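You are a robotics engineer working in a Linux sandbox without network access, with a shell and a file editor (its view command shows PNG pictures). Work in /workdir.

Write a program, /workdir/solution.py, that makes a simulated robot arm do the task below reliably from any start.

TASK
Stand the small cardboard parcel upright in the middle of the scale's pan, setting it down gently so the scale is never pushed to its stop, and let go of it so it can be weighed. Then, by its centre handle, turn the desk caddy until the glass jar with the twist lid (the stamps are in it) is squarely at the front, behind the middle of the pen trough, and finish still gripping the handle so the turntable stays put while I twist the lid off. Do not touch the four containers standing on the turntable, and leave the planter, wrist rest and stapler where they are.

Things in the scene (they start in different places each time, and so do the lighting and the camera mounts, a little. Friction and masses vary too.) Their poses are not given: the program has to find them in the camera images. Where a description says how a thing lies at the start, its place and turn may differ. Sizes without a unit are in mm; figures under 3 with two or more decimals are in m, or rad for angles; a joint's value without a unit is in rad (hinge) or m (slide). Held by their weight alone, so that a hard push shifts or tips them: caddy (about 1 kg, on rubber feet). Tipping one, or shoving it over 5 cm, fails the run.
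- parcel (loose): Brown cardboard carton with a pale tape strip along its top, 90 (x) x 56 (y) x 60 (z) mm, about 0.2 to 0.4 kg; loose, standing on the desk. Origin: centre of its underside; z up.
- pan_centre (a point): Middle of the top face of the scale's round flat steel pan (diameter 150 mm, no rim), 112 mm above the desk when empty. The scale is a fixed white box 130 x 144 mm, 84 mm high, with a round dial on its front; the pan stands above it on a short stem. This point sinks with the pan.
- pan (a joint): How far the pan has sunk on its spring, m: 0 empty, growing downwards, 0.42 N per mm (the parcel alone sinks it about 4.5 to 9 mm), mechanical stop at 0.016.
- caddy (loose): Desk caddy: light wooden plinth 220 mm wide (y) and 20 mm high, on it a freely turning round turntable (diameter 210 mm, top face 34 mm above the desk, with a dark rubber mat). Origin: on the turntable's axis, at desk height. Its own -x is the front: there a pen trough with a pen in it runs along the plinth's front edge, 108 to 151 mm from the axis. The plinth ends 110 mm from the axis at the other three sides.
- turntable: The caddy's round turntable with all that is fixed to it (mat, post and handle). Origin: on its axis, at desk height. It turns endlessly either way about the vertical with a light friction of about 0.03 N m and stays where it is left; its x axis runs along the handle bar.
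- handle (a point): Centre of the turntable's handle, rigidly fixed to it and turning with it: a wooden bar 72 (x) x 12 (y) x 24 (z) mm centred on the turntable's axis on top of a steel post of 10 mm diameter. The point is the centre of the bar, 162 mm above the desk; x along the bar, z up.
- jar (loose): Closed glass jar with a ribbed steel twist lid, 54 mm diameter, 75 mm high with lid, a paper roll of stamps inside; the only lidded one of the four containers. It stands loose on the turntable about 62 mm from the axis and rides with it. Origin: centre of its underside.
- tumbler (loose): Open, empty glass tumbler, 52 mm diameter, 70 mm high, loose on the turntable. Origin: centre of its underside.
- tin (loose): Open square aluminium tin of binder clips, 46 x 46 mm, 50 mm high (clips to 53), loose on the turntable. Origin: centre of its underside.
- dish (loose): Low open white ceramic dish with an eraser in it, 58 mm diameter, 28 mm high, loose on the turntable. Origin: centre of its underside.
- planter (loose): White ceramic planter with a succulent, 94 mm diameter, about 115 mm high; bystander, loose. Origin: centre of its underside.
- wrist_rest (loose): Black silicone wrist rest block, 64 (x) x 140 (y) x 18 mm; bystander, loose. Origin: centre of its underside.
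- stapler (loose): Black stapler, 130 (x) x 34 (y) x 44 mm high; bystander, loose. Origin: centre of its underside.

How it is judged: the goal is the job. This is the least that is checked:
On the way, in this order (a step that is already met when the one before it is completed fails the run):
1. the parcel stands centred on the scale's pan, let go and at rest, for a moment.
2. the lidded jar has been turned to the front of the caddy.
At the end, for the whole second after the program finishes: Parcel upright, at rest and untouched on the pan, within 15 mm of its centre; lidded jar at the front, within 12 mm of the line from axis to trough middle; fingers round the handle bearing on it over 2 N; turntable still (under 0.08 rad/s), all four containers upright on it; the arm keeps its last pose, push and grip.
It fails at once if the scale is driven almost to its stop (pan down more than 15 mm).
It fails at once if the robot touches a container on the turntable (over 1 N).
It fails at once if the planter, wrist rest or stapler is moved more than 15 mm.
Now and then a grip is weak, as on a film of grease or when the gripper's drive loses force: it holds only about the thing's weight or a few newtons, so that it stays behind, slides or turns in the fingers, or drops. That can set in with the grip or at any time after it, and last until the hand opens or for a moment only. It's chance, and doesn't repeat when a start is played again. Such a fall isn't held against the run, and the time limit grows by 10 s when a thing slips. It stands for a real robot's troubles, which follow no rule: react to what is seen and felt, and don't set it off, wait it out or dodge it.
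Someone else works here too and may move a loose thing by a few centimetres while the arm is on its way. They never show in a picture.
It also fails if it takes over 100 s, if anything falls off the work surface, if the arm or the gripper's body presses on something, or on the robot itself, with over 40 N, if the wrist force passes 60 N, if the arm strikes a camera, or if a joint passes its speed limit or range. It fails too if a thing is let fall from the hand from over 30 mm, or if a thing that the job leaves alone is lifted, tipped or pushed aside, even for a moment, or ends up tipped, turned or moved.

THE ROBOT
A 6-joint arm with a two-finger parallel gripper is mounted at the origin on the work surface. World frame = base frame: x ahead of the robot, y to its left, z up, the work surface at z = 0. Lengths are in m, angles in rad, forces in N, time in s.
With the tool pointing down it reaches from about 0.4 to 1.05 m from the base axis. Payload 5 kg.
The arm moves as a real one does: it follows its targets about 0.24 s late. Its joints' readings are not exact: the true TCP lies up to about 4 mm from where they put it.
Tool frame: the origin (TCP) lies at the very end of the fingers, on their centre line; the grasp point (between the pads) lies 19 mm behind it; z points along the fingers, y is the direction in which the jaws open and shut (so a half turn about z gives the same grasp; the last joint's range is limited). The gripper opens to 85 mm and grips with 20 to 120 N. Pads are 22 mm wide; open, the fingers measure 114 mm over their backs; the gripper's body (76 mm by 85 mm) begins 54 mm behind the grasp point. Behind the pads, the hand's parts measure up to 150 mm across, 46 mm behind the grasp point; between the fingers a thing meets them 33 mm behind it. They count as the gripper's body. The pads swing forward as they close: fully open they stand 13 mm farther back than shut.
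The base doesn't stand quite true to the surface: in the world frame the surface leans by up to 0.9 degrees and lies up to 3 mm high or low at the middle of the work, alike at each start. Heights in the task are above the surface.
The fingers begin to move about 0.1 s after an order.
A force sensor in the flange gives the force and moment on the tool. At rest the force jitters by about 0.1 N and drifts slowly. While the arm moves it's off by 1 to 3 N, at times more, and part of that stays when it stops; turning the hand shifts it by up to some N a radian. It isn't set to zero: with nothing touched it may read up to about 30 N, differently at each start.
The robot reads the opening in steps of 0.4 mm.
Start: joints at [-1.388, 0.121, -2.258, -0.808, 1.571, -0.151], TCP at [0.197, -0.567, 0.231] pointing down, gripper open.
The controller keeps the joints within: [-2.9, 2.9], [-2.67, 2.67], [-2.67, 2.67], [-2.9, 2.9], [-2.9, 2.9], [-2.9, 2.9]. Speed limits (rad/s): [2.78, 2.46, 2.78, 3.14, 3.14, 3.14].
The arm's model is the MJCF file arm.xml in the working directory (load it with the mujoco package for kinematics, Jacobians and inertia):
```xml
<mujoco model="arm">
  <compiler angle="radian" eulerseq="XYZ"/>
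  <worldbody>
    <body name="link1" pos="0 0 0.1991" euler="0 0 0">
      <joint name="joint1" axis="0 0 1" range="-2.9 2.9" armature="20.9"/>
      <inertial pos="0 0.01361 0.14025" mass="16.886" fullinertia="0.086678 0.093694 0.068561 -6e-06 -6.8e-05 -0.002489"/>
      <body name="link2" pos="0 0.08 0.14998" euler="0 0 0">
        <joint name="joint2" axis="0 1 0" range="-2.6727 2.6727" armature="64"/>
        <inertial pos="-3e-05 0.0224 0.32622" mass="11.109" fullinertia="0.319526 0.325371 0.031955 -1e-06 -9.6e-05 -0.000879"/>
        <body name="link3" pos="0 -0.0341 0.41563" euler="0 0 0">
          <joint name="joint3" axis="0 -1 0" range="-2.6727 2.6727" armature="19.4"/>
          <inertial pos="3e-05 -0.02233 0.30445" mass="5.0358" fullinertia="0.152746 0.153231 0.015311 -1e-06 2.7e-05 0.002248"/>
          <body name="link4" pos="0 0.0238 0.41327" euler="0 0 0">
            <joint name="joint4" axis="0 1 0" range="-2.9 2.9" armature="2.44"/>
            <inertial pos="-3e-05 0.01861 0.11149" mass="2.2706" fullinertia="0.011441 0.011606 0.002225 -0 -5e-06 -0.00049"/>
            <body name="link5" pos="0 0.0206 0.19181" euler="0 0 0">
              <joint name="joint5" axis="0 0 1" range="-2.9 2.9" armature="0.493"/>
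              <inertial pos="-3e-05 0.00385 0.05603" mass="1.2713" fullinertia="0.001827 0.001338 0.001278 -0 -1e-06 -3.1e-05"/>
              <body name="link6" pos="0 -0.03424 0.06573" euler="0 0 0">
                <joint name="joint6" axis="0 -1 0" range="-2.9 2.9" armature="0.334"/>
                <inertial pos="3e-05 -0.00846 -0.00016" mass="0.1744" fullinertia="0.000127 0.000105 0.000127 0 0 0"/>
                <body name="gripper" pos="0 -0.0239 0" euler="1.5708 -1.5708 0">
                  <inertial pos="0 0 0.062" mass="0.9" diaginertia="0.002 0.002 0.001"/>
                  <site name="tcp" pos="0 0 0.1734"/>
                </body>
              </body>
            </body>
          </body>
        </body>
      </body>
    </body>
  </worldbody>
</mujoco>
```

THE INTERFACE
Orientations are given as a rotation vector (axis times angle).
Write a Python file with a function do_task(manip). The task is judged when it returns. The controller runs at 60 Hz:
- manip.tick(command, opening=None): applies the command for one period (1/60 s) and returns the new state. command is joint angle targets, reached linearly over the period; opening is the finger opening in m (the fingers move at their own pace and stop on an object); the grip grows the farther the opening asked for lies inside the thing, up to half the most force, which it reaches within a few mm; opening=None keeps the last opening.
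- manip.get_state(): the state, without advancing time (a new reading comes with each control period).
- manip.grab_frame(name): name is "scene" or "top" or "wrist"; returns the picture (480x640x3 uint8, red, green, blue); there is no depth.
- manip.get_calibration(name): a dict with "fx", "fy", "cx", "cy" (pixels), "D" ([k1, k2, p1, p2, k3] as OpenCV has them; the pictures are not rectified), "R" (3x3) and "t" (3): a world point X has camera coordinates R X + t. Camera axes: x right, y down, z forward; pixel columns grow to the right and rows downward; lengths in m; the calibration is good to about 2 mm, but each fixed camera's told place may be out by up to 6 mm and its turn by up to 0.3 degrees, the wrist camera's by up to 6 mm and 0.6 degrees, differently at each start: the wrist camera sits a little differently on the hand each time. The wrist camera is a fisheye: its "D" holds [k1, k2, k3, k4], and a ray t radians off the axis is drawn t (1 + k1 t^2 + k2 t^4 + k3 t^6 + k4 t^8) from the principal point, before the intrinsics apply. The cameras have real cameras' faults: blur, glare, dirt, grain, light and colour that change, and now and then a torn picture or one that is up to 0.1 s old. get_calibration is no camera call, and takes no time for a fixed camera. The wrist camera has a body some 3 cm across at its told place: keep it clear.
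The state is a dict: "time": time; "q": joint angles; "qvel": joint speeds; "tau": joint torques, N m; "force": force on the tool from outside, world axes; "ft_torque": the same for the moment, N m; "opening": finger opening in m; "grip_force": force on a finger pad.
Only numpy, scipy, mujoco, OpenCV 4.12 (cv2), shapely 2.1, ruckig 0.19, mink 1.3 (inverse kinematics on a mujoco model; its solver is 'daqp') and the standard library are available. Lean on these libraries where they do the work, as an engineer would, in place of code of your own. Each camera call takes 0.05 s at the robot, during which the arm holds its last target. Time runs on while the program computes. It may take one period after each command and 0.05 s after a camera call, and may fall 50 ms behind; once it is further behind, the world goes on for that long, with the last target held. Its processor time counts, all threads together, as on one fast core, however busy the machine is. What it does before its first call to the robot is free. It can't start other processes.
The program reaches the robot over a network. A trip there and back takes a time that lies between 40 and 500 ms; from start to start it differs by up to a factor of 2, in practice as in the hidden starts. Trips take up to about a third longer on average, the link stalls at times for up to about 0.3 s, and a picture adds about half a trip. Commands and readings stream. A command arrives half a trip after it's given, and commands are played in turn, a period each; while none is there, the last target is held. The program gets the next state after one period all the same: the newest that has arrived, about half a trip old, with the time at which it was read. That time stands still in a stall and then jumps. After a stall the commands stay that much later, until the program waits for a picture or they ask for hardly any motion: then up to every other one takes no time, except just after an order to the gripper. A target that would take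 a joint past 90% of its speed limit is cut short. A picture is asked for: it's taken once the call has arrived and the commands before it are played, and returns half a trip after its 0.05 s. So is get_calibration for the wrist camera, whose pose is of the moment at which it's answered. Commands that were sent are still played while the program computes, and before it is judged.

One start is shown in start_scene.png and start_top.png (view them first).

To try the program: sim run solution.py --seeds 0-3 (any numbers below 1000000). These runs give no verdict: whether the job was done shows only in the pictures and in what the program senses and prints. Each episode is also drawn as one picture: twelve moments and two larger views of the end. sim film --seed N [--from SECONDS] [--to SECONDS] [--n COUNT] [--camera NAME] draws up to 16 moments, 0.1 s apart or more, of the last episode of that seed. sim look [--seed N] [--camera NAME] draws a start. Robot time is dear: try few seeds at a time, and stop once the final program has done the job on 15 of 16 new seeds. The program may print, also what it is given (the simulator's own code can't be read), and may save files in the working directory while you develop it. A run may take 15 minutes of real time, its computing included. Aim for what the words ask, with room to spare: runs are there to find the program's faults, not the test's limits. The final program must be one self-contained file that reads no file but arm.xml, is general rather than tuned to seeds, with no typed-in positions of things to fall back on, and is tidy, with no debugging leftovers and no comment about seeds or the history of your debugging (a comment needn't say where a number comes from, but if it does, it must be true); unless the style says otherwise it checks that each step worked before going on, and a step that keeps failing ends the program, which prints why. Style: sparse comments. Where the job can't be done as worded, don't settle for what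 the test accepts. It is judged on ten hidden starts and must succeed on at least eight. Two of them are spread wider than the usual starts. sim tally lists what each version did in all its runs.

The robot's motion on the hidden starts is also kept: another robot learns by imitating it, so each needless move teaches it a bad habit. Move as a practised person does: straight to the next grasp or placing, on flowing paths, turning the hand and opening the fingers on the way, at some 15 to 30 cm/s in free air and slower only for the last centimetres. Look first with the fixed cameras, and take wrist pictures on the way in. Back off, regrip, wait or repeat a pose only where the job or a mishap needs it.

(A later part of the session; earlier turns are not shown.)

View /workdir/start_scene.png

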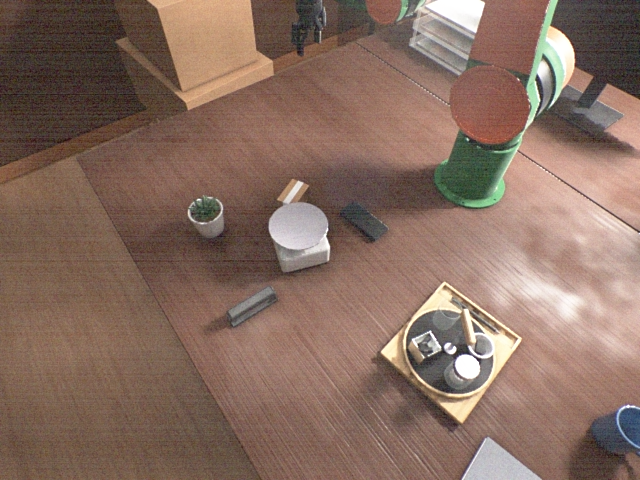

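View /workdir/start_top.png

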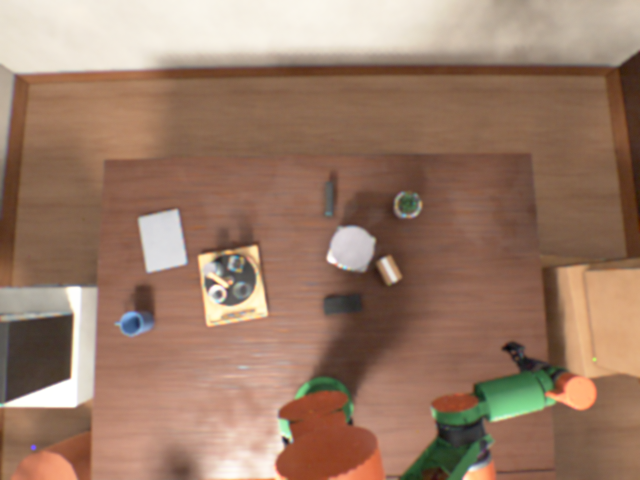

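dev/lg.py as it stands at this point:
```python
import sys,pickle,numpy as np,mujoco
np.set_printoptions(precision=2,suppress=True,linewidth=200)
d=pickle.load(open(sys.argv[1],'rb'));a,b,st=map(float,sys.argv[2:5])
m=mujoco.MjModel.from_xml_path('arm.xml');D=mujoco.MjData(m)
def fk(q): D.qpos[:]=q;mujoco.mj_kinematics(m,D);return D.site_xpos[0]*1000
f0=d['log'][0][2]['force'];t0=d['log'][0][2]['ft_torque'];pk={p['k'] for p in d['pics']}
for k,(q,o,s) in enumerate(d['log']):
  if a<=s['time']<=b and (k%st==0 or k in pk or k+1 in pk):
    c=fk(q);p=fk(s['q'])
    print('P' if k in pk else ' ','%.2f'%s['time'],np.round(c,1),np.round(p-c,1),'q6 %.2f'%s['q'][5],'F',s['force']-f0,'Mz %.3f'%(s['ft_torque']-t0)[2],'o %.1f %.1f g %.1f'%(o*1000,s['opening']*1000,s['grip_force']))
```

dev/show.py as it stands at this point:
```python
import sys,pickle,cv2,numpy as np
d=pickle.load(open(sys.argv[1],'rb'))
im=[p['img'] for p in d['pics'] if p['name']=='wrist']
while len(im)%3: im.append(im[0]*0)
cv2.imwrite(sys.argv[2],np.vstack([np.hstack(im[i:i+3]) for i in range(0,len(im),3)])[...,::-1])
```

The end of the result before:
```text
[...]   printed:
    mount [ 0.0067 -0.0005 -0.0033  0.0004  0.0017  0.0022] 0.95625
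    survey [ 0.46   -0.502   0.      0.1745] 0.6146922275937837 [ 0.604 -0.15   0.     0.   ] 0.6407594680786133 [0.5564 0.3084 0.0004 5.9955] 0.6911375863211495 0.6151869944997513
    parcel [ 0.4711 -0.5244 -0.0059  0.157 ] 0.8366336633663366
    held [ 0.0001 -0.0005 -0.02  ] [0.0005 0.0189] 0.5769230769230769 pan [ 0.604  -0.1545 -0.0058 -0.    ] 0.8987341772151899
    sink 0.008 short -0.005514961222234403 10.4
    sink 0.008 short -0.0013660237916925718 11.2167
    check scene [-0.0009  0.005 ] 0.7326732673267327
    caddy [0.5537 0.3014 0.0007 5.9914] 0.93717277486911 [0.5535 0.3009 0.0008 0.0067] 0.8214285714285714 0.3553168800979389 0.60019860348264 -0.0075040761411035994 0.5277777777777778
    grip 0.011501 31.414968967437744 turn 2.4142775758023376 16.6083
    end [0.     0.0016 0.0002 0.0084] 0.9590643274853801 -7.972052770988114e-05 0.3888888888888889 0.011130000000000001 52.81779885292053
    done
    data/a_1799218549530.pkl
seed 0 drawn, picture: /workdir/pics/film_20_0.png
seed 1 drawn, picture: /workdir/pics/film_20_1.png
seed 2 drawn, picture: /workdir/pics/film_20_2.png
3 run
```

```bash
cd /workdir; sed -i 's/0.0323/0.0903/' solution.py; python dev/lg.py data/a_1799218626294.pkl 4.5 8 4;echo; python dev/lg.py data/a_1799218548194.pkl 4.8 21 7; python dev/show.py data/a_1799218548194.pkl pics/a.png;  python dev/show.py data/a_1799218626294.pkl pics/b.png
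```

View /workdir/pics/a.png

```text
  4.52 [ 426.  -318.2   77.1] [2.  8.  8.5] q6 1.12 F [-2.56 -1.12 -0.06] Mz 0.108 o 85.0 85.0 g 0.0
  4.58 [ 424.7 -323.6   67.3] [ 3.2 13.5 17.9] q6 1.12 F [-2.72 -1.12  0.08] Mz 0.090 o 85.0 85.0 g 0.0
  4.65 [ 424.  -326.3   53.4] [ 3.9 16.3 31.7] q6 1.12 F [-2.88 -1.31  0.07] Mz 0.074 o 85.0 85.0 g 0.0
  4.72 [ 424.  -326.6   40.8] [ 4.1 16.4 44.3] q6 1.12 F [-2.89 -1.03  0.1 ] Mz 0.066 o 85.0 85.0 g 0.0
  4.78 [ 424.  -326.6   32.4] [ 4.3 15.8 52.7] q6 1.12 F [-2.77 -0.68  0.09] Mz 0.067 o 85.0 85.0 g 0.0
  4.87 [ 424.  -326.6   27. ] [ 4.5 12.9 56.8] q6 1.12 F [-2.36 -0.26  0.82] Mz 0.078 o 85.0 85.0 g 0.0
  4.92 [ 424.  -326.6   22.4] [ 4.4  9.3 58.7] q6 1.12 F [-3.27 -0.59  0.24] Mz 0.090 o 85.0 85.0 g 0.0
  5.00 [ 424.  -326.6   19.1] [ 4.1  4.6 54.7] q6 1.11 F [-3.71 -1.86  2.03] Mz 0.076 o 85.0 85.0 g 0.0
  5.07 [ 424.  -326.6   18.5] [ 3.3  1.9 45.1] q6 1.11 F [-3.63 -1.65  0.92] Mz 0.087 o 85.0 85.0 g 0.0
  5.12 [ 424.  -326.6   18.5] [ 2.1  1.2 34.5] q6 1.11 F [-2.12 -1.83  0.82] Mz 0.088 o 85.0 85.0 g 0.0
  5.18 [ 424.  -326.6   18.5] [ 0.6  1.4 24.4] q6 1.11 F [-2.77 -1.08  0.66] Mz 0.088 o 54.0 85.0 g 0.0
  5.27 [ 424.  -326.6   18.5] [-0.8  1.9 13.3] q6 1.11 F [-2.58 -0.64 -1.4 ] Mz 0.099 o 54.0 85.0 g 0.0
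  5.30 [ 424.  -326.6   18.5] [-1.  2. 10.] q6 1.11 F [-3.3  -1.53  0.13] Mz 0.089 o 54.0 85.0 g 0.0
  5.39 [ 424.  -326.6   18.5] [-1.1  1.7  3.8] q6 1.11 F [-3.4  -1.13 -0.84] Mz 0.098 o 54.0 85.0 g 0.0
  5.46 [ 424.  -326.6   18.5] [-0.9  1.3  1.8] q6 1.11 F [-2.96 -1.18 -0.08] Mz 0.093 o 54.0 85.0 g 0.0
  5.53 [ 424.  -326.6   18.5] [-0.3  0.7  1.6] q6 1.11 F [-2.6  -1.05  0.22] Mz 0.094 o 54.0 82.7 g 0.0
  5.58 [ 424.  -326.6   18.5] [0.2 0.  2.1] q6 1.11 F [-2.81 -0.78  0.15] Mz 0.092 o 54.0 74.9 g 0.0
  5.65 [ 424.  -326.6   18.5] [ 0.7 -0.6  2.8] q6 1.11 F [-3.04 -0.84 -0.23] Mz 0.074 o 54.0 65.7 g 0.0
  5.73 [ 424.  -326.6   18.5] [ 1.1 -1.   3.1] q6 1.11 F [-10.89   9.46  37.25] Mz 0.078 o 54.0 55.3 g 48.8
  5.78 [ 424.  -326.6   18.6] [ 1.3 -1.2  3.1] q6 1.11 F [-8.87  5.2  21.07] Mz 0.058 o 44.0 55.3 g 56.7
  5.87 [ 424.  -326.6   20.4] [ 1.4 -1.3  1.3] q6 1.11 F [-12.46   9.94  38.86] Mz 0.061 o 44.0 55.3 g 58.7
  5.92 [ 424.  -326.6   25.9] [ 1.3 -1.3 -4.4] q6 1.11 F [-5.52 -0.72  5.52] Mz 0.106 o 44.0 54.9 g 56.8
  6.00 [ 424.  -326.6   35.4] [  1.2  -1.2 -14.3] q6 1.11 F [-4.04 -1.79  1.29] Mz 0.104 o 44.0 55.7 g 19.9
  6.06 [ 424.  -326.6   48.9] [  1.1  -1.  -28.1] q6 1.11 F [-1.9  -1.77  1.53] Mz 0.088 o 44.0 56.0 g 10.0
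  6.12 [ 424.  -326.6   66. ] [  0.9  -0.8 -45.6] q6 1.11 F [-1.85 -1.22  1.22] Mz 0.066 o 44.0 56.0 g 9.3
  6.18 [ 424.  -326.5   84.6] [  0.6  -0.6 -64.6] q6 1.11 F [-2.07 -1.49  1.25] Mz 0.080 o 44.0 56.0 g 9.2
  6.25 [ 424.6 -325.8  103.2] [ -0.3  -1.  -83.6] q6 1.11 F [-2.51 -1.1   0.4 ] Mz 0.073 o 44.0 56.0 g 9.1
  6.30 [ 427.2 -322.9  121.3] [  -3.1   -3.6 -101.2] q6 1.11 F [-2.45 -1.17 -1.77] Mz 0.076 o 44.0 56.0 g 8.9
  6.40 [ 432.8 -316.5  137.6] [  -9.7   -9.1 -112. ] q6 1.11 F [-2.39 -0.08 -1.24] Mz 0.066 o 44.0 56.0 g 7.4
  6.47 [ 441.6 -306.4  150. ] [ -19.1  -18.7 -116.1] q6 1.11 F [-2.07 -1.33 -2.55] Mz 0.085 o 44.0 56.0 g 5.6
  6.53 [ 452.8 -293.7  157.4] [ -30.2  -31.5 -111.4] q6 1.11 F [-3.32 -0.18 -1.94] Mz 0.083 o 44.0 55.7 g 7.5
  6.58 [ 464.9 -279.9  160.4] [ -42.   -45.5 -105.1] q6 1.11 F [-4.08 -0.22 -0.16] Mz 0.085 o 44.0 51.2 g 0.0
  6.61 [ 477.1 -265.9  161. ] [-53.9 -59.9 -97.4] q6 1.11 F [-3.55 -0.81 -2.1 ] Mz 0.106 o 44.0 46.4 g 0.0
  6.72 [ 487.3 -254.4  161. ] [-61.  -71.6 -65.5] q6 1.11 F [-3.87 -3.29  0.68] Mz 0.094 o 44.0 44.1 g 0.0
  6.78 [ 493.9 -246.9  161. ] [-64.2 -77.1 -49.2] q6 1.12 F [-4.93 -0.93 -0.57] Mz 0.087 o 44.0 44.1 g 0.0
  6.87 [ 496.9 -243.4  161. ] [-60.2 -73.4 -28.7] q6 1.14 F [-2.24 -0.56  0.39] Mz 0.096 o 44.0 44.1 g 0.0
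  6.92 [ 497.2 -243.1  161. ] [-54.6 -67.3 -18.7] q6 1.16 F [-5.32 -0.49  0.08] Mz 0.091 o 85.0 44.1 g 0.0
  6.98 [ 497.2 -243.1  161.6] [-45.1 -57.1  -9.1] q6 1.18 F [-3.78 -1.76  0.79] Mz 0.078 o 85.0 44.1 g 0.0
  7.07 [ 497.2 -243.1  165.2] [-32.2 -42.4  -5.7] q6 1.22 F [-2.42 -2.02  0.89] Mz 0.076 o 85.0 44.1 g 0.0
  7.11 [ 497.2 -243.1  172.7] [-26.1 -34.9 -11.8] q6 1.23 F [-3.48  1.23  1.29] Mz 0.076 o 85.0 44.1 g 0.0
  7.17 [ 497.2 -243.1  184.1] [-17.7 -23.8 -22.6] q6 1.26 F [-3.68  0.27 -0.37] Mz 0.081 o 85.0 44.1 g 0.0
  7.26 [ 497.2 -243.1  198. ] [-10.  -13.4 -36.6] q6 1.28 F [-2.7  -1.11 -0.19] Mz 0.074 o 85.0 45.3 g 0.0
  7.32 [ 497.2 -243.1  209.5] [ -6.7  -8.6 -48.5] q6 1.29 F [-3.12 -1.39  0.36] Mz 0.070 o 85.0 53.4 g 0.0
  7.38 [ 497.2 -243.1  216.9] [ -4.7  -5.1 -56.4] q6 1.30 F [-3.14 -1.35  0.3 ] Mz 0.079 o 85.0 63.1 g 0.0
  7.46 [ 497.2 -243.1  219.7] [ -4.2  -2.6 -58.9] q6 1.30 F [-2.78 -1.11 -0.1 ] Mz 0.079 o 85.0 73.8 g 0.0
  7.53 [ 497.2 -243.1  220. ] [ -4.1  -1.3 -55.9] q6 1.31 F [-3.66 -1.37 -1.32] Mz 0.083 o 85.0 82.4 g 0.0
  7.60 [ 497.2 -243.1  220. ] [ -3.6  -0.7 -47.5] q6 1.31 F [-2.98 -0.75 -1.58] Mz 0.095 o 85.0 85.0 g 0.0
  7.66 [ 497.2 -243.1  220. ] [ -2.8  -0.8 -38.1] q6 1.31 F [-3.91 -2.23 -0.12] Mz 0.076 o 85.0 85.0 g 0.0
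  7.72 [ 497.2 -243.1  220. ] [ -1.5  -1.4 -25.7] q6 1.31 F [-2.4  -1.5   0.63] Mz 0.085 o 85.0 85.0 g 0.0
  7.79 [ 497.2 -243.1  220. ] [ -0.2  -2.  -14.4] q6 1.31 F [-3.85 -1.93  1.89] Mz 0.085 o 85.0 85.0 g 0.0
  7.83 [ 497.2 -243.1  220. ] [ 0.2 -2.3 -9.7] q6 1.31 F [-3.93  0.43  2.29] Mz 0.068 o 85.0 85.0 g 0.0

  4.87 [ 478.  -288.5   76.9] [-2.   2.6  8.4] q6 -0.01 F [-3.6  -0.32 -0.25] Mz -0.018 o 85.0 85.0 g 0.0
  4.95 [ 479.8 -290.9   56.9] [-3.9  5.  28.1] q6 -0.01 F [-3.51  0.08 -0.45] Mz -0.031 o 85.0 85.0 g 0.0
  5.11 [ 480.  -291.1   35.9] [-3.8  5.  49.3] q6 -0.01 F [-4.03 -0.18 -0.32] Mz -0.018 o 85.0 85.0 g 0.0
  5.21 [ 480.  -291.1   25.4] [-3.   4.2 59.3] q6 0.00 F [-3.86 -0.62 -0.1 ] Mz -0.025 o 85.0 85.0 g 0.0
  5.34 [ 480.  -291.1   18.5] [ 0.   1.4 59.6] q6 0.02 F [-3.52  0.21  0.9 ] Mz -0.007 o 85.0 85.0 g 0.0
  5.45 [ 480.  -291.1   17.9] [ 1.4 -0.3 45.2] q6 0.03 F [-3.66 -0.29  0.83] Mz -0.039 o 85.0 85.0 g 0.0
  5.57 [ 480.  -291.1   17.9] [-0.   0.6 24.7] q6 0.04 F [-3.95 -0.89  0.29] Mz -0.039 o 54.0 85.0 g 0.0
  5.67 [ 480.  -291.1   17.9] [-1.3  1.5 11.6] q6 0.04 F [-2.21  0.12  0.21] Mz -0.022 o 54.0 85.0 g 0.0
  5.81 [ 480.  -291.1   17.9] [-1.2  1.3  2.9] q6 0.04 F [-3.07  0.46 -0.49] Mz -0.020 o 54.0 85.0 g 0.0
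  5.92 [ 480.  -291.1   17.9] [-0.1  0.3  2.2] q6 0.04 F [-2.77  0.05  0.06] Mz -0.018 o 54.0 83.5 g 0.0
  6.04 [ 480.  -291.1   17.9] [ 0.9 -0.6  3. ] q6 0.04 F [-3.06  0.22 -0.12] Mz -0.020 o 54.0 68.3 g 0.0
  6.17 [ 480.  -291.1   17.9] [ 1.3 -1.   3.1] q6 0.04 F [-12.66   8.36  27.14] Mz 0.046 o 44.0 55.3 g 55.5
  6.28 [ 480.  -291.1   20.8] [ 1.5 -1.2  0.2] q6 0.04 F [-17.46  11.82  40.27] Mz 0.060 o 44.0 55.3 g 59.1
  6.34 [ 480.  -291.1   34.8] [  1.5  -1.2 -13.8] q6 0.04 F [-17.41  11.93  40.8 ] Mz 0.062 o 44.0 55.3 g 59.1
  6.51 [ 480.  -291.1   60.9] [  1.5  -1.2 -39.9] q6 0.04 F [-17.63  11.93  39.63] Mz 0.083 o 44.0 55.3 g 59.1
  6.62 [ 480.1 -290.9   93.3] [  1.3  -1.4 -72.3] q6 0.04 F [-15.18  10.13  33.14] Mz 0.057 o 44.0 55.3 g 58.4
  6.72 [ 483.5 -285.9  125.1] [  -2.6   -5.9 -103.6] q6 0.04 F [-2.35  0.01 -3.2 ] Mz -0.017 o 44.0 54.9 g 63.6
  6.84 [ 494.7 -269.3  149.7] [ -15.3  -21.3 -121.2] q6 0.04 F [-2.72 -0.3  -3.88] Mz -0.017 o 44.0 54.9 g 63.7
  6.92 [ 511.9 -244.1  159.9] [ -33.   -46.1 -118.9] q6 0.04 F [-4.6   0.66 -3.05] Mz -0.021 o 44.0 54.9 g 63.7
  7.08 [ 530.2 -217.1  161. ] [-49.5 -74.2 -81.8] q6 0.05 F [-3.27 -0.12 -2.73] Mz -0.026 o 44.0 54.9 g 63.7
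  7.20 [ 548.5 -190.1  161. ] [-63.  -98.2 -49.2] q6 0.06 F [-4.29 -0.83 -2.27] Mz -0.022 o 44.0 54.9 g 63.7
  7.33 [ 566.8 -163.1  161. ] [ -71.3 -111.4  -20.2] q6 0.09 F [-2.7  -0.22 -2.18] Mz -0.024 o 44.0 54.9 g 63.7
  7.43 [ 582.1 -140.5  161. ] [ -73.3 -115.2   -4.9] q6 0.13 F [-3.88  0.49 -1.84] Mz -0.027 o 44.0 54.9 g 63.7
  7.56 [ 590.5 -128.2  161. ] [ -64.5 -100.9    0.7] q6 0.18 F [-2.73  0.57 -3.11] Mz -0.035 o 44.0 54.9 g 63.7
  7.67 [ 592. -126.  161.] [-49.3 -76.5   1.3] q6 0.24 F [-5.02 -0.02 -3.33] Mz -0.028 o 44.0 54.9 g 63.7
  7.79 [ 592. -126.  161.] [-32.1 -50.4   1.6] q6 0.29 F [-3.05  1.14 -2.41] Mz -0.024 o 44.0 54.9 g 63.7
  7.89 [ 592. -126.  161.] [-19.  -30.8   1.7] q6 0.33 F [-2.01  1.66 -2.12] Mz -0.019 o 44.0 54.9 g 63.7
  8.03 [ 592. -126.  161.] [ -7.5 -13.    1.3] q6 0.36 F [-2.81  0.97 -3.7 ] Mz -0.010 o 44.0 54.9 g 63.7
P 8.62 [ 592. -126.  161.] [-0.3 -0.7  0.1] q6 0.39 F [-3.45 -0.62 -2.87] Mz -0.031 o 44.0 54.9 g 63.7
  8.71 [ 592.1 -126.1  161. ] [-0.3 -0.3  0.1] q6 0.39 F [-3.39 -0.41 -2.61] Mz -0.006 o 44.0 54.9 g 63.7
  8.84 [ 595.6 -128.9  157.9] [-3.7  2.8  3.1] q6 0.39 F [-3.42 -0.1  -2.79] Mz -0.036 o 44.0 54.9 g 63.7
  8.94 [ 600.2 -132.7  148. ] [-8.3  6.6 13. ] q6 0.39 F [-3.36 -0.21 -2.82] Mz -0.031 o 44.0 54.9 g 63.7
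  9.06 [ 601.  -133.4  142.7] [-9.1  7.3 18.3] q6 0.39 F [-3.6  -0.12 -2.76] Mz -0.021 o 44.0 54.9 g 63.7
  9.18 [ 601.3 -133.6  138.1] [-8.7  7.3 22.7] q6 0.39 F [-3.85  0.01 -2.54] Mz -0.034 o 44.0 54.9 g 63.7
  9.30 [ 601.3 -133.6  134.8] [-4.9  5.2 23.6] q6 0.39 F [-3.38 -0.12 -2.42] Mz -0.030 o 44.0 54.9 g 63.7
  9.42 [ 601.3 -133.6  134.7] [-2.   2.6 16. ] q6 0.39 F [-3.12 -0.36 -2.07] Mz -0.019 o 44.0 54.9 g 63.7
  9.53 [ 601.3 -133.6  134.7] [-1.9  1.4  7.9] q6 0.39 F [-3.06  0.2  -3.5 ] Mz -0.039 o 44.0 54.9 g 63.7
  9.64 [ 601.3 -133.6  134.7] [-1.6  0.9  3.2] q6 0.38 F [-2.55 -0.73 -2.57] Mz -0.030 o 44.0 54.9 g 63.7
  9.77 [ 601.3 -133.6  134.7] [-0.7  0.4  1.5] q6 0.38 F [-3.53 -0.07 -2.62] Mz -0.020 o 44.0 54.9 g 63.7
  9.88 [ 601.3 -133.6  134.7] [-0.1  0.2  1.4] q6 0.38 F [-3.31 -0.05 -2.5 ] Mz -0.024 o 44.0 54.9 g 63.7
  9.93 [ 601.3 -133.6  134.7] [0.1 0.  1.4] q6 0.38 F [-3.55 -0.07 -2.44] Mz -0.038 o 44.0 54.9 g 63.7
  10.07 [ 601.3 -133.6  134.7] [ 0.2 -0.   1. ] q6 0.38 F [-3.34 -0.18 -2.42] Mz -0.022 o 44.0 54.9 g 63.7
  10.22 [ 601.3 -133.6  134.7] [0.1 0.  0.4] q6 0.38 F [-3.42 -0.08 -2.45] Mz -0.028 o 44.0 54.9 g 63.7
  10.34 [ 601.3 -133.6  133.4] [0.  0.  1.4] q6 0.38 F [-3.11 -0.22 -2.41] Mz -0.005 o 44.0 54.9 g 63.7
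  10.45 [ 601.3 -133.6  130.2] [-0.  -0.   4.6] q6 0.38 F [-3.15 -0.03 -2.38] Mz -0.040 o 44.0 54.9 g 63.7
  10.59 [ 601.3 -133.6  129.7] [-0.  -0.   5.1] q6 0.38 F [-2.93 -0.03 -2.14] Mz -0.032 o 44.0 54.9 g 63.7
  10.70 [ 601.3 -133.6  129.7] [ 0.1 -0.   5. ] q6 0.38 F [-2.92 -0.1  -2.  ] Mz -0.033 o 44.0 54.9 g 63.7
  10.80 [ 601.3 -133.6  129.7] [ 0.3 -0.1  4.4] q6 0.38 F [-3.77 -0.32 -1.53] Mz -0.021 o 44.0 54.9 g 63.7
  10.93 [ 601.3 -133.6  129.7] [ 0.2 -0.1  1.8] q6 0.38 F [-2.49 -0.5  -1.36] Mz -0.015 o 44.0 54.9 g 63.8
  11.05 [ 601.3 -133.6  129.7] [-0.   0.   0.1] q6 0.38 F [-2.03 -0.05 -0.83] Mz -0.021 o 44.0 54.9 g 63.9
  11.15 [ 601.3 -133.6  129.7] [ 0.  -0.1 -0.1] q6 0.38 F [-4.07  0.21 -0.93] Mz -0.018 o 85.0 54.9 g 63.9
  11.28 [ 601.3 -133.6  129.7] [ 0.2 -0.1  0.1] q6 0.38 F [-4.11  0.16 -1.02] Mz -0.029 o 85.0 54.9 g 63.9
  11.40 [ 601.3 -133.6  131.6] [ 0.2 -0.1 -1.7] q6 0.38 F [-4.25  0.2  -0.81] Mz -0.031 o 85.0 54.9 g 63.9
  11.47 [ 601.3 -133.6  143.9] [  0.3  -0.1 -14. ] q6 0.38 F [-3.39 -0.03 -0.4 ] Mz -0.025 o 85.0 59.7 g 0.0
  11.62 [ 601.3 -133.6  168.3] [  0.3  -0.1 -38.4] q6 0.38 F [-3.6   0.06 -0.38] Mz -0.022 o 85.0 80.1 g 0.0
  11.71 [ 601.1 -132.1  200.2] [  0.5  -1.5 -70.2] q6 0.38 F [-3.52  0.05 -0.45] Mz -0.023 o 85.0 85.0 g 0.0
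  11.85 [ 599.4 -115.2  221. ] [  1.4 -18.2 -90.1] q6 0.38 F [-3.46 -0.46 -0.7 ] Mz -0.026 o 85.0 85.0 g 0.0
  11.98 [596.6 -89.  220.8] [  2.3 -43.7 -81.4] q6 0.38 F [-2.83 -0.33 -1.39] Mz -0.020 o 85.0 85.0 g 0.0
  12.09 [593.8 -62.5 218.4] [  5.2 -70.2 -60.6] q6 0.38 F [-2.32  0.39 -1.77] Mz -0.030 o 85.0 85.0 g 0.0
  12.18 [591.  -36.1 215.9] [  9.2 -96.  -36.2] q6 0.37 F [-2.48 -0.8  -0.12] Mz -0.040 o 85.0 85.0 g 0.0
  12.33 [588.2  -9.7 213.4] [  14.  -109.2   -0.4] q6 0.32 F [-3.35 -0.26  2.01] Mz -0.038 o 85.0 85.0 g 0.0
  12.45 [585.4  16.7 210.9] [  15.8 -114.9   12.2] q6 0.25 F [-6.54 -0.61  2.02] Mz -0.028 o 85.0 85.0 g 0.0
  12.53 [582.6  43.2 208.5] [  16.  -123.8   14.2] q6 0.19 F [-5.2   1.93  0.93] Mz -0.034 o 85.0 85.0 g 0.0
  12.68 [579.8  69.6 206. ] [  14.  -118.7   12.5] q6 0.08 F [-6.59 -2.32 -0.93] Mz -0.048 o 85.0 85.0 g 0.0
  12.80 [577.   96.  203.5] [  13.8 -117.1   12.7] q6 -0.02 F [-7.37 -1.71 -0.34] Mz -0.076 o 85.0 85.0 g 0.0
  12.90 [574.6 118.5 201.4] [  14.  -117.1   13. ] q6 -0.09 F [-7.28 -2.97 -1.39] Mz -0.063 o 85.0 85.0 g 0.0
  13.03 [573.3 131.  200.2] [  12.5 -101.4   12.4] q6 -0.19 F [-6.7  -5.74 -0.31] Mz -0.071 o 85.0 85.0 g 0.0
  13.15 [573.  133.5 200. ] [ 10.  -75.6  10.6] q6 -0.28 F [-6.26 -5.35 -0.55] Mz -0.111 o 85.0 85.0 g 0.0
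  13.17 [573.  133.5 200. ] [  9.6 -71.8  10.2] q6 -0.30 F [-8.41 -5.06  0.82] Mz -0.076 o 85.0 85.0 g 0.0
P 14.27 [573.  133.5 200. ] [ 0.  -0.2  0.1] q6 -0.54 F [-8.37 -7.14 -0.05] Mz -0.107 o 45.0 85.0 g 0.0
  14.35 [573.  133.5 199.4] [-0.  -0.1  0.7] q6 -0.54 F [-8.11 -7.01 -0.06] Mz -0.122 o 45.0 85.0 g 0.0
  14.46 [573.2 133.1 190.6] [-0.2  0.4  9.4] q6 -0.54 F [-7.99 -7.11 -0.16] Mz -0.116 o 45.0 85.0 g 0.0
  14.55 [573.7 132.3 171.1] [-0.7  1.2 28.9] q6 -0.54 F [-8.2  -7.01 -0.07] Mz -0.095 o 45.0 85.0 g 0.0
  14.65 [574.  131.7 156.1] [-1.   1.8 43.9] q6 -0.54 F [-8.18 -7.12 -0.17] Mz -0.100 o 45.0 78.3 g 0.0
  14.80 [574.2 131.4 148.2] [-0.2  2.2 51.2] q6 -0.54 F [-8.14 -7.12  0.11] Mz -0.092 o 45.0 57.5 g 0.0
  14.90 [574.2 131.4 146.5] [ 1.2  2.4 50.3] q6 -0.54 F [-8.37 -7.46  0.14] Mz -0.111 o 45.0 45.3 g 0.0
  15.04 [574.2 131.4 146.5] [ 1.5  2.3 35.7] q6 -0.53 F [-9.   -7.19  0.29] Mz -0.108 o 24.0 44.9 g 0.0
  15.17 [574.2 131.4 146.5] [-0.3  1.6 17. ] q6 -0.53 F [-8.95 -5.88 -0.42] Mz -0.113 o 24.0 44.9 g 0.0
  15.28 [574.2 131.4 146.5] [-1.1  1.   5.2] q6 -0.53 F [-7.71 -6.62 -0.89] Mz -0.086 o 24.0 44.9 g 0.0
  15.35 [574.2 131.4 146.5] [-1.1  0.7  2.1] q6 -0.53 F [-7.73 -7.28 -1.31] Mz -0.123 o 24.0 41.6 g 0.0
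  15.52 [574.2 131.4 146.5] [0.4 0.3 2.4] q6 -0.53 F [-8.67 -7.14 -0.22] Mz -0.098 o 24.0 24.1 g 0.0
  15.60 [574.2 131.4 146.5] [0.9 0.3 2.9] q6 -0.53 F [-7.82 -7.45 -0.22] Mz -0.096 o 24.0 24.1 g 0.0
  15.74 [574.2 131.4 146.5] [0.7 0.2 2.2] q6 -0.53 F [-7.14 -6.82 -0.08] Mz -0.121 o 24.0 24.1 g 0.0
  15.87 [574.2 131.4 146.5] [0.2 0.1 0.8] q6 -0.53 F [-7.9  -6.42 -0.46] Mz -0.114 o 10.0 24.1 g 0.0
  15.96 [574.2 131.4 146.5] [0.1 0.1 0.2] q6 -0.53 F [-8.   -6.42 -0.44] Mz -0.098 o 10.0 24.1 g 0.0
  16.11 [574.2 131.4 146.5] [0.1 0.  0.1] q6 -0.53 F [-8.04 -6.51 -0.36] Mz -0.101 o 10.0 24.1 g 0.0
  16.20 [574.2 131.4 146.5] [0.1 0.  0.1] q6 -0.53 F [-7.98 -6.5  -0.39] Mz -0.105 o 10.0 21.5 g 0.0
  16.33 [574.2 131.4 146.5] [0.2 0.  0.3] q6 -0.53 F [-15.92  -4.6    9.43] Mz -0.081 o 10.0 11.1 g 51.2
  16.40 [574.2 131.4 146.5] [0.2 0.  0.3] q6 -0.53 F [-15.57  -4.58   9.78] Mz -0.085 o 10.0 11.1 g 51.3
  16.53 [574.2 131.4 146.5] [0.2 0.  0.2] q6 -0.53 F [-15.61  -4.55   9.95] Mz -0.089 o 10.0 11.1 g 51.3
  16.68 [574.2 131.4 146.5] [0.2 0.  0.3] q6 -0.53 F [-15.41  -4.51   9.9 ] Mz -0.070 o 10.0 11.1 g 51.3
  16.80 [574.2 131.4 146.5] [0.2 0.  0.3] q6 -0.52 F [-15.23  -4.51   9.9 ] Mz -0.072 o 10.0 11.1 g 51.3
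  16.91 [574.2 131.4 146.5] [0.2 0.  0.3] q6 -0.52 F [-14.54  -5.22   9.71] Mz -0.070 o 10.0 11.1 g 51.3
  17.00 [574.2 131.4 146.5] [0.2 0.  0.3] q6 -0.49 F [-14.32  -6.06   9.55] Mz -0.070 o 10.0 11.1 g 51.3
  17.15 [574.2 131.4 146.5] [ 0.2 -0.   0.3] q6 -0.43 F [-13.    -7.09   9.47] Mz -0.053 o 10.0 11.1 g 51.2
  17.26 [574.2 131.4 146.5] [ 0.2 -0.   0.3] q6 -0.35 F [-11.01  -9.67   8.  ] Mz -0.036 o 10.0 11.1 g 51.2
  17.38 [574.2 131.4 146.5] [ 0.2 -0.2  0.3] q6 -0.22 F [-9.35 -9.52  6.54] Mz -0.035 o 10.0 11.1 g 51.1
  17.50 [574.2 131.4 146.5] [ 0.2 -0.3  0.3] q6 -0.09 F [-8.32 -8.75  6.64] Mz -0.034 o 10.0 11.1 g 51.1
  17.62 [574.2 131.4 146.5] [ 0.3 -0.5  0.3] q6 0.05 F [-7.79 -8.39  5.96] Mz -0.013 o 10.0 11.1 g 51.0
  17.74 [574.2 131.4 146.5] [ 0.3 -0.6  0.3] q6 0.21 F [-10.14 -10.29   7.03] Mz 0.003 o 10.0 11.1 g 51.1
  17.85 [574.2 131.4 146.5] [ 0.3 -0.7  0.3] q6 0.35 F [-9.89 -9.9   7.47] Mz 0.016 o 10.0 11.1 g 51.3
  17.95 [574.2 131.4 146.5] [ 0.3 -0.9  0.2] q6 0.48 F [-12.37  -9.74  10.51] Mz 0.006 o 10.0 11.1 g 51.5
  18.06 [574.2 131.4 146.5] [ 0.3 -0.9  0.3] q6 0.62 F [-14.66 -11.93  11.17] Mz 0.011 o 10.0 11.1 g 51.8
  18.16 [574.2 131.4 146.5] [ 0.3 -0.9  0.3] q6 0.75 F [-11.37  -9.68   8.14] Mz 0.023 o 10.0 11.1 g 51.5
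  18.32 [574.2 131.4 146.5] [ 0.3 -0.9  0.2] q6 0.96 F [-12.88 -10.77  11.94] Mz 0.052 o 10.0 11.1 g 51.8
  18.38 [574.2 131.4 146.5] [ 0.3 -0.9  0.3] q6 1.03 F [-11.17  -8.75  12.62] Mz 0.055 o 10.0 11.1 g 51.7
  18.52 [574.2 131.4 146.5] [ 0.2 -0.9  0.2] q6 1.23 F [-15.19 -12.67  18.85] Mz 0.071 o 10.0 11.1 g 52.8
  18.67 [574.2 131.4 146.5] [ 0.2 -0.9  0.2] q6 1.41 F [-13.16  -9.35  16.8 ] Mz 0.067 o 10.0 11.1 g 52.7
  18.77 [574.2 131.4 146.5] [ 0.2 -0.9  0.2] q6 1.54 F [-15.35  -9.29  21.25] Mz 0.075 o 10.0 11.1 g 53.1
  18.89 [574.2 131.4 146.5] [ 0.2 -0.9  0.2] q6 1.67 F [-16.94  -8.2   22.04] Mz 0.080 o 10.0 11.1 g 53.3
  19.02 [574.2 131.4 146.5] [ 0.2 -0.9  0.2] q6 1.79 F [-16.93  -7.33  20.98] Mz 0.094 o 10.0 11.1 g 53.3
  19.12 [574.2 131.4 146.5] [ 0.2 -0.9  0.2] q6 1.87 F [-19.43  -6.93  26.4 ] Mz 0.072 o 10.0 11.1 g 53.9
  19.23 [574.2 131.4 146.5] [ 0.1 -0.9  0.2] q6 1.92 F [-20.64  -6.33  27.78] Mz 0.078 o 10.0 11.1 g 54.1
  19.26 [574.2 131.4 146.5] [ 0.1 -0.9  0.1] q6 1.93 F [-21.29  -6.67  27.39] Mz 0.073 o 10.0 11.1 g 54.2
P 19.72 [574.2 131.4 146.5] [ 0.1 -0.9  0.2] q6 1.98 F [-16.42  -6.04  24.34] Mz 0.083 o 10.0 11.1 g 53.7
  19.77 [574.2 131.4 146.5] [ 0.1 -0.8  0.2] q6 1.98 F [-16.39  -6.06  24.16] Mz 0.089 o 10.0 11.1 g 53.7
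  19.89 [574.2 131.4 146.5] [ 0.1 -0.9  0.2] q6 1.98 F [-16.36  -6.02  24.26] Mz 0.082 o 10.0 11.1 g 53.7
  20.01 [574.2 131.4 146.5] [ 0.2 -0.8  0.2] q6 1.99 F [-16.45  -5.95  24.06] Mz 0.091 o 10.0 11.1 g 53.7
  20.10 [574.2 131.4 146.5] [ 0.1 -0.9  0.2] q6 1.99 F [-16.47  -6.04  24.3 ] Mz 0.078 o 10.0 11.1 g 53.7
  20.17 [574.2 131.4 146.5] [ 0.2 -0.8  0.2] q6 1.99 F [-16.38  -5.96  24.29] Mz 0.073 o 10.0 11.1 g 53.7
```

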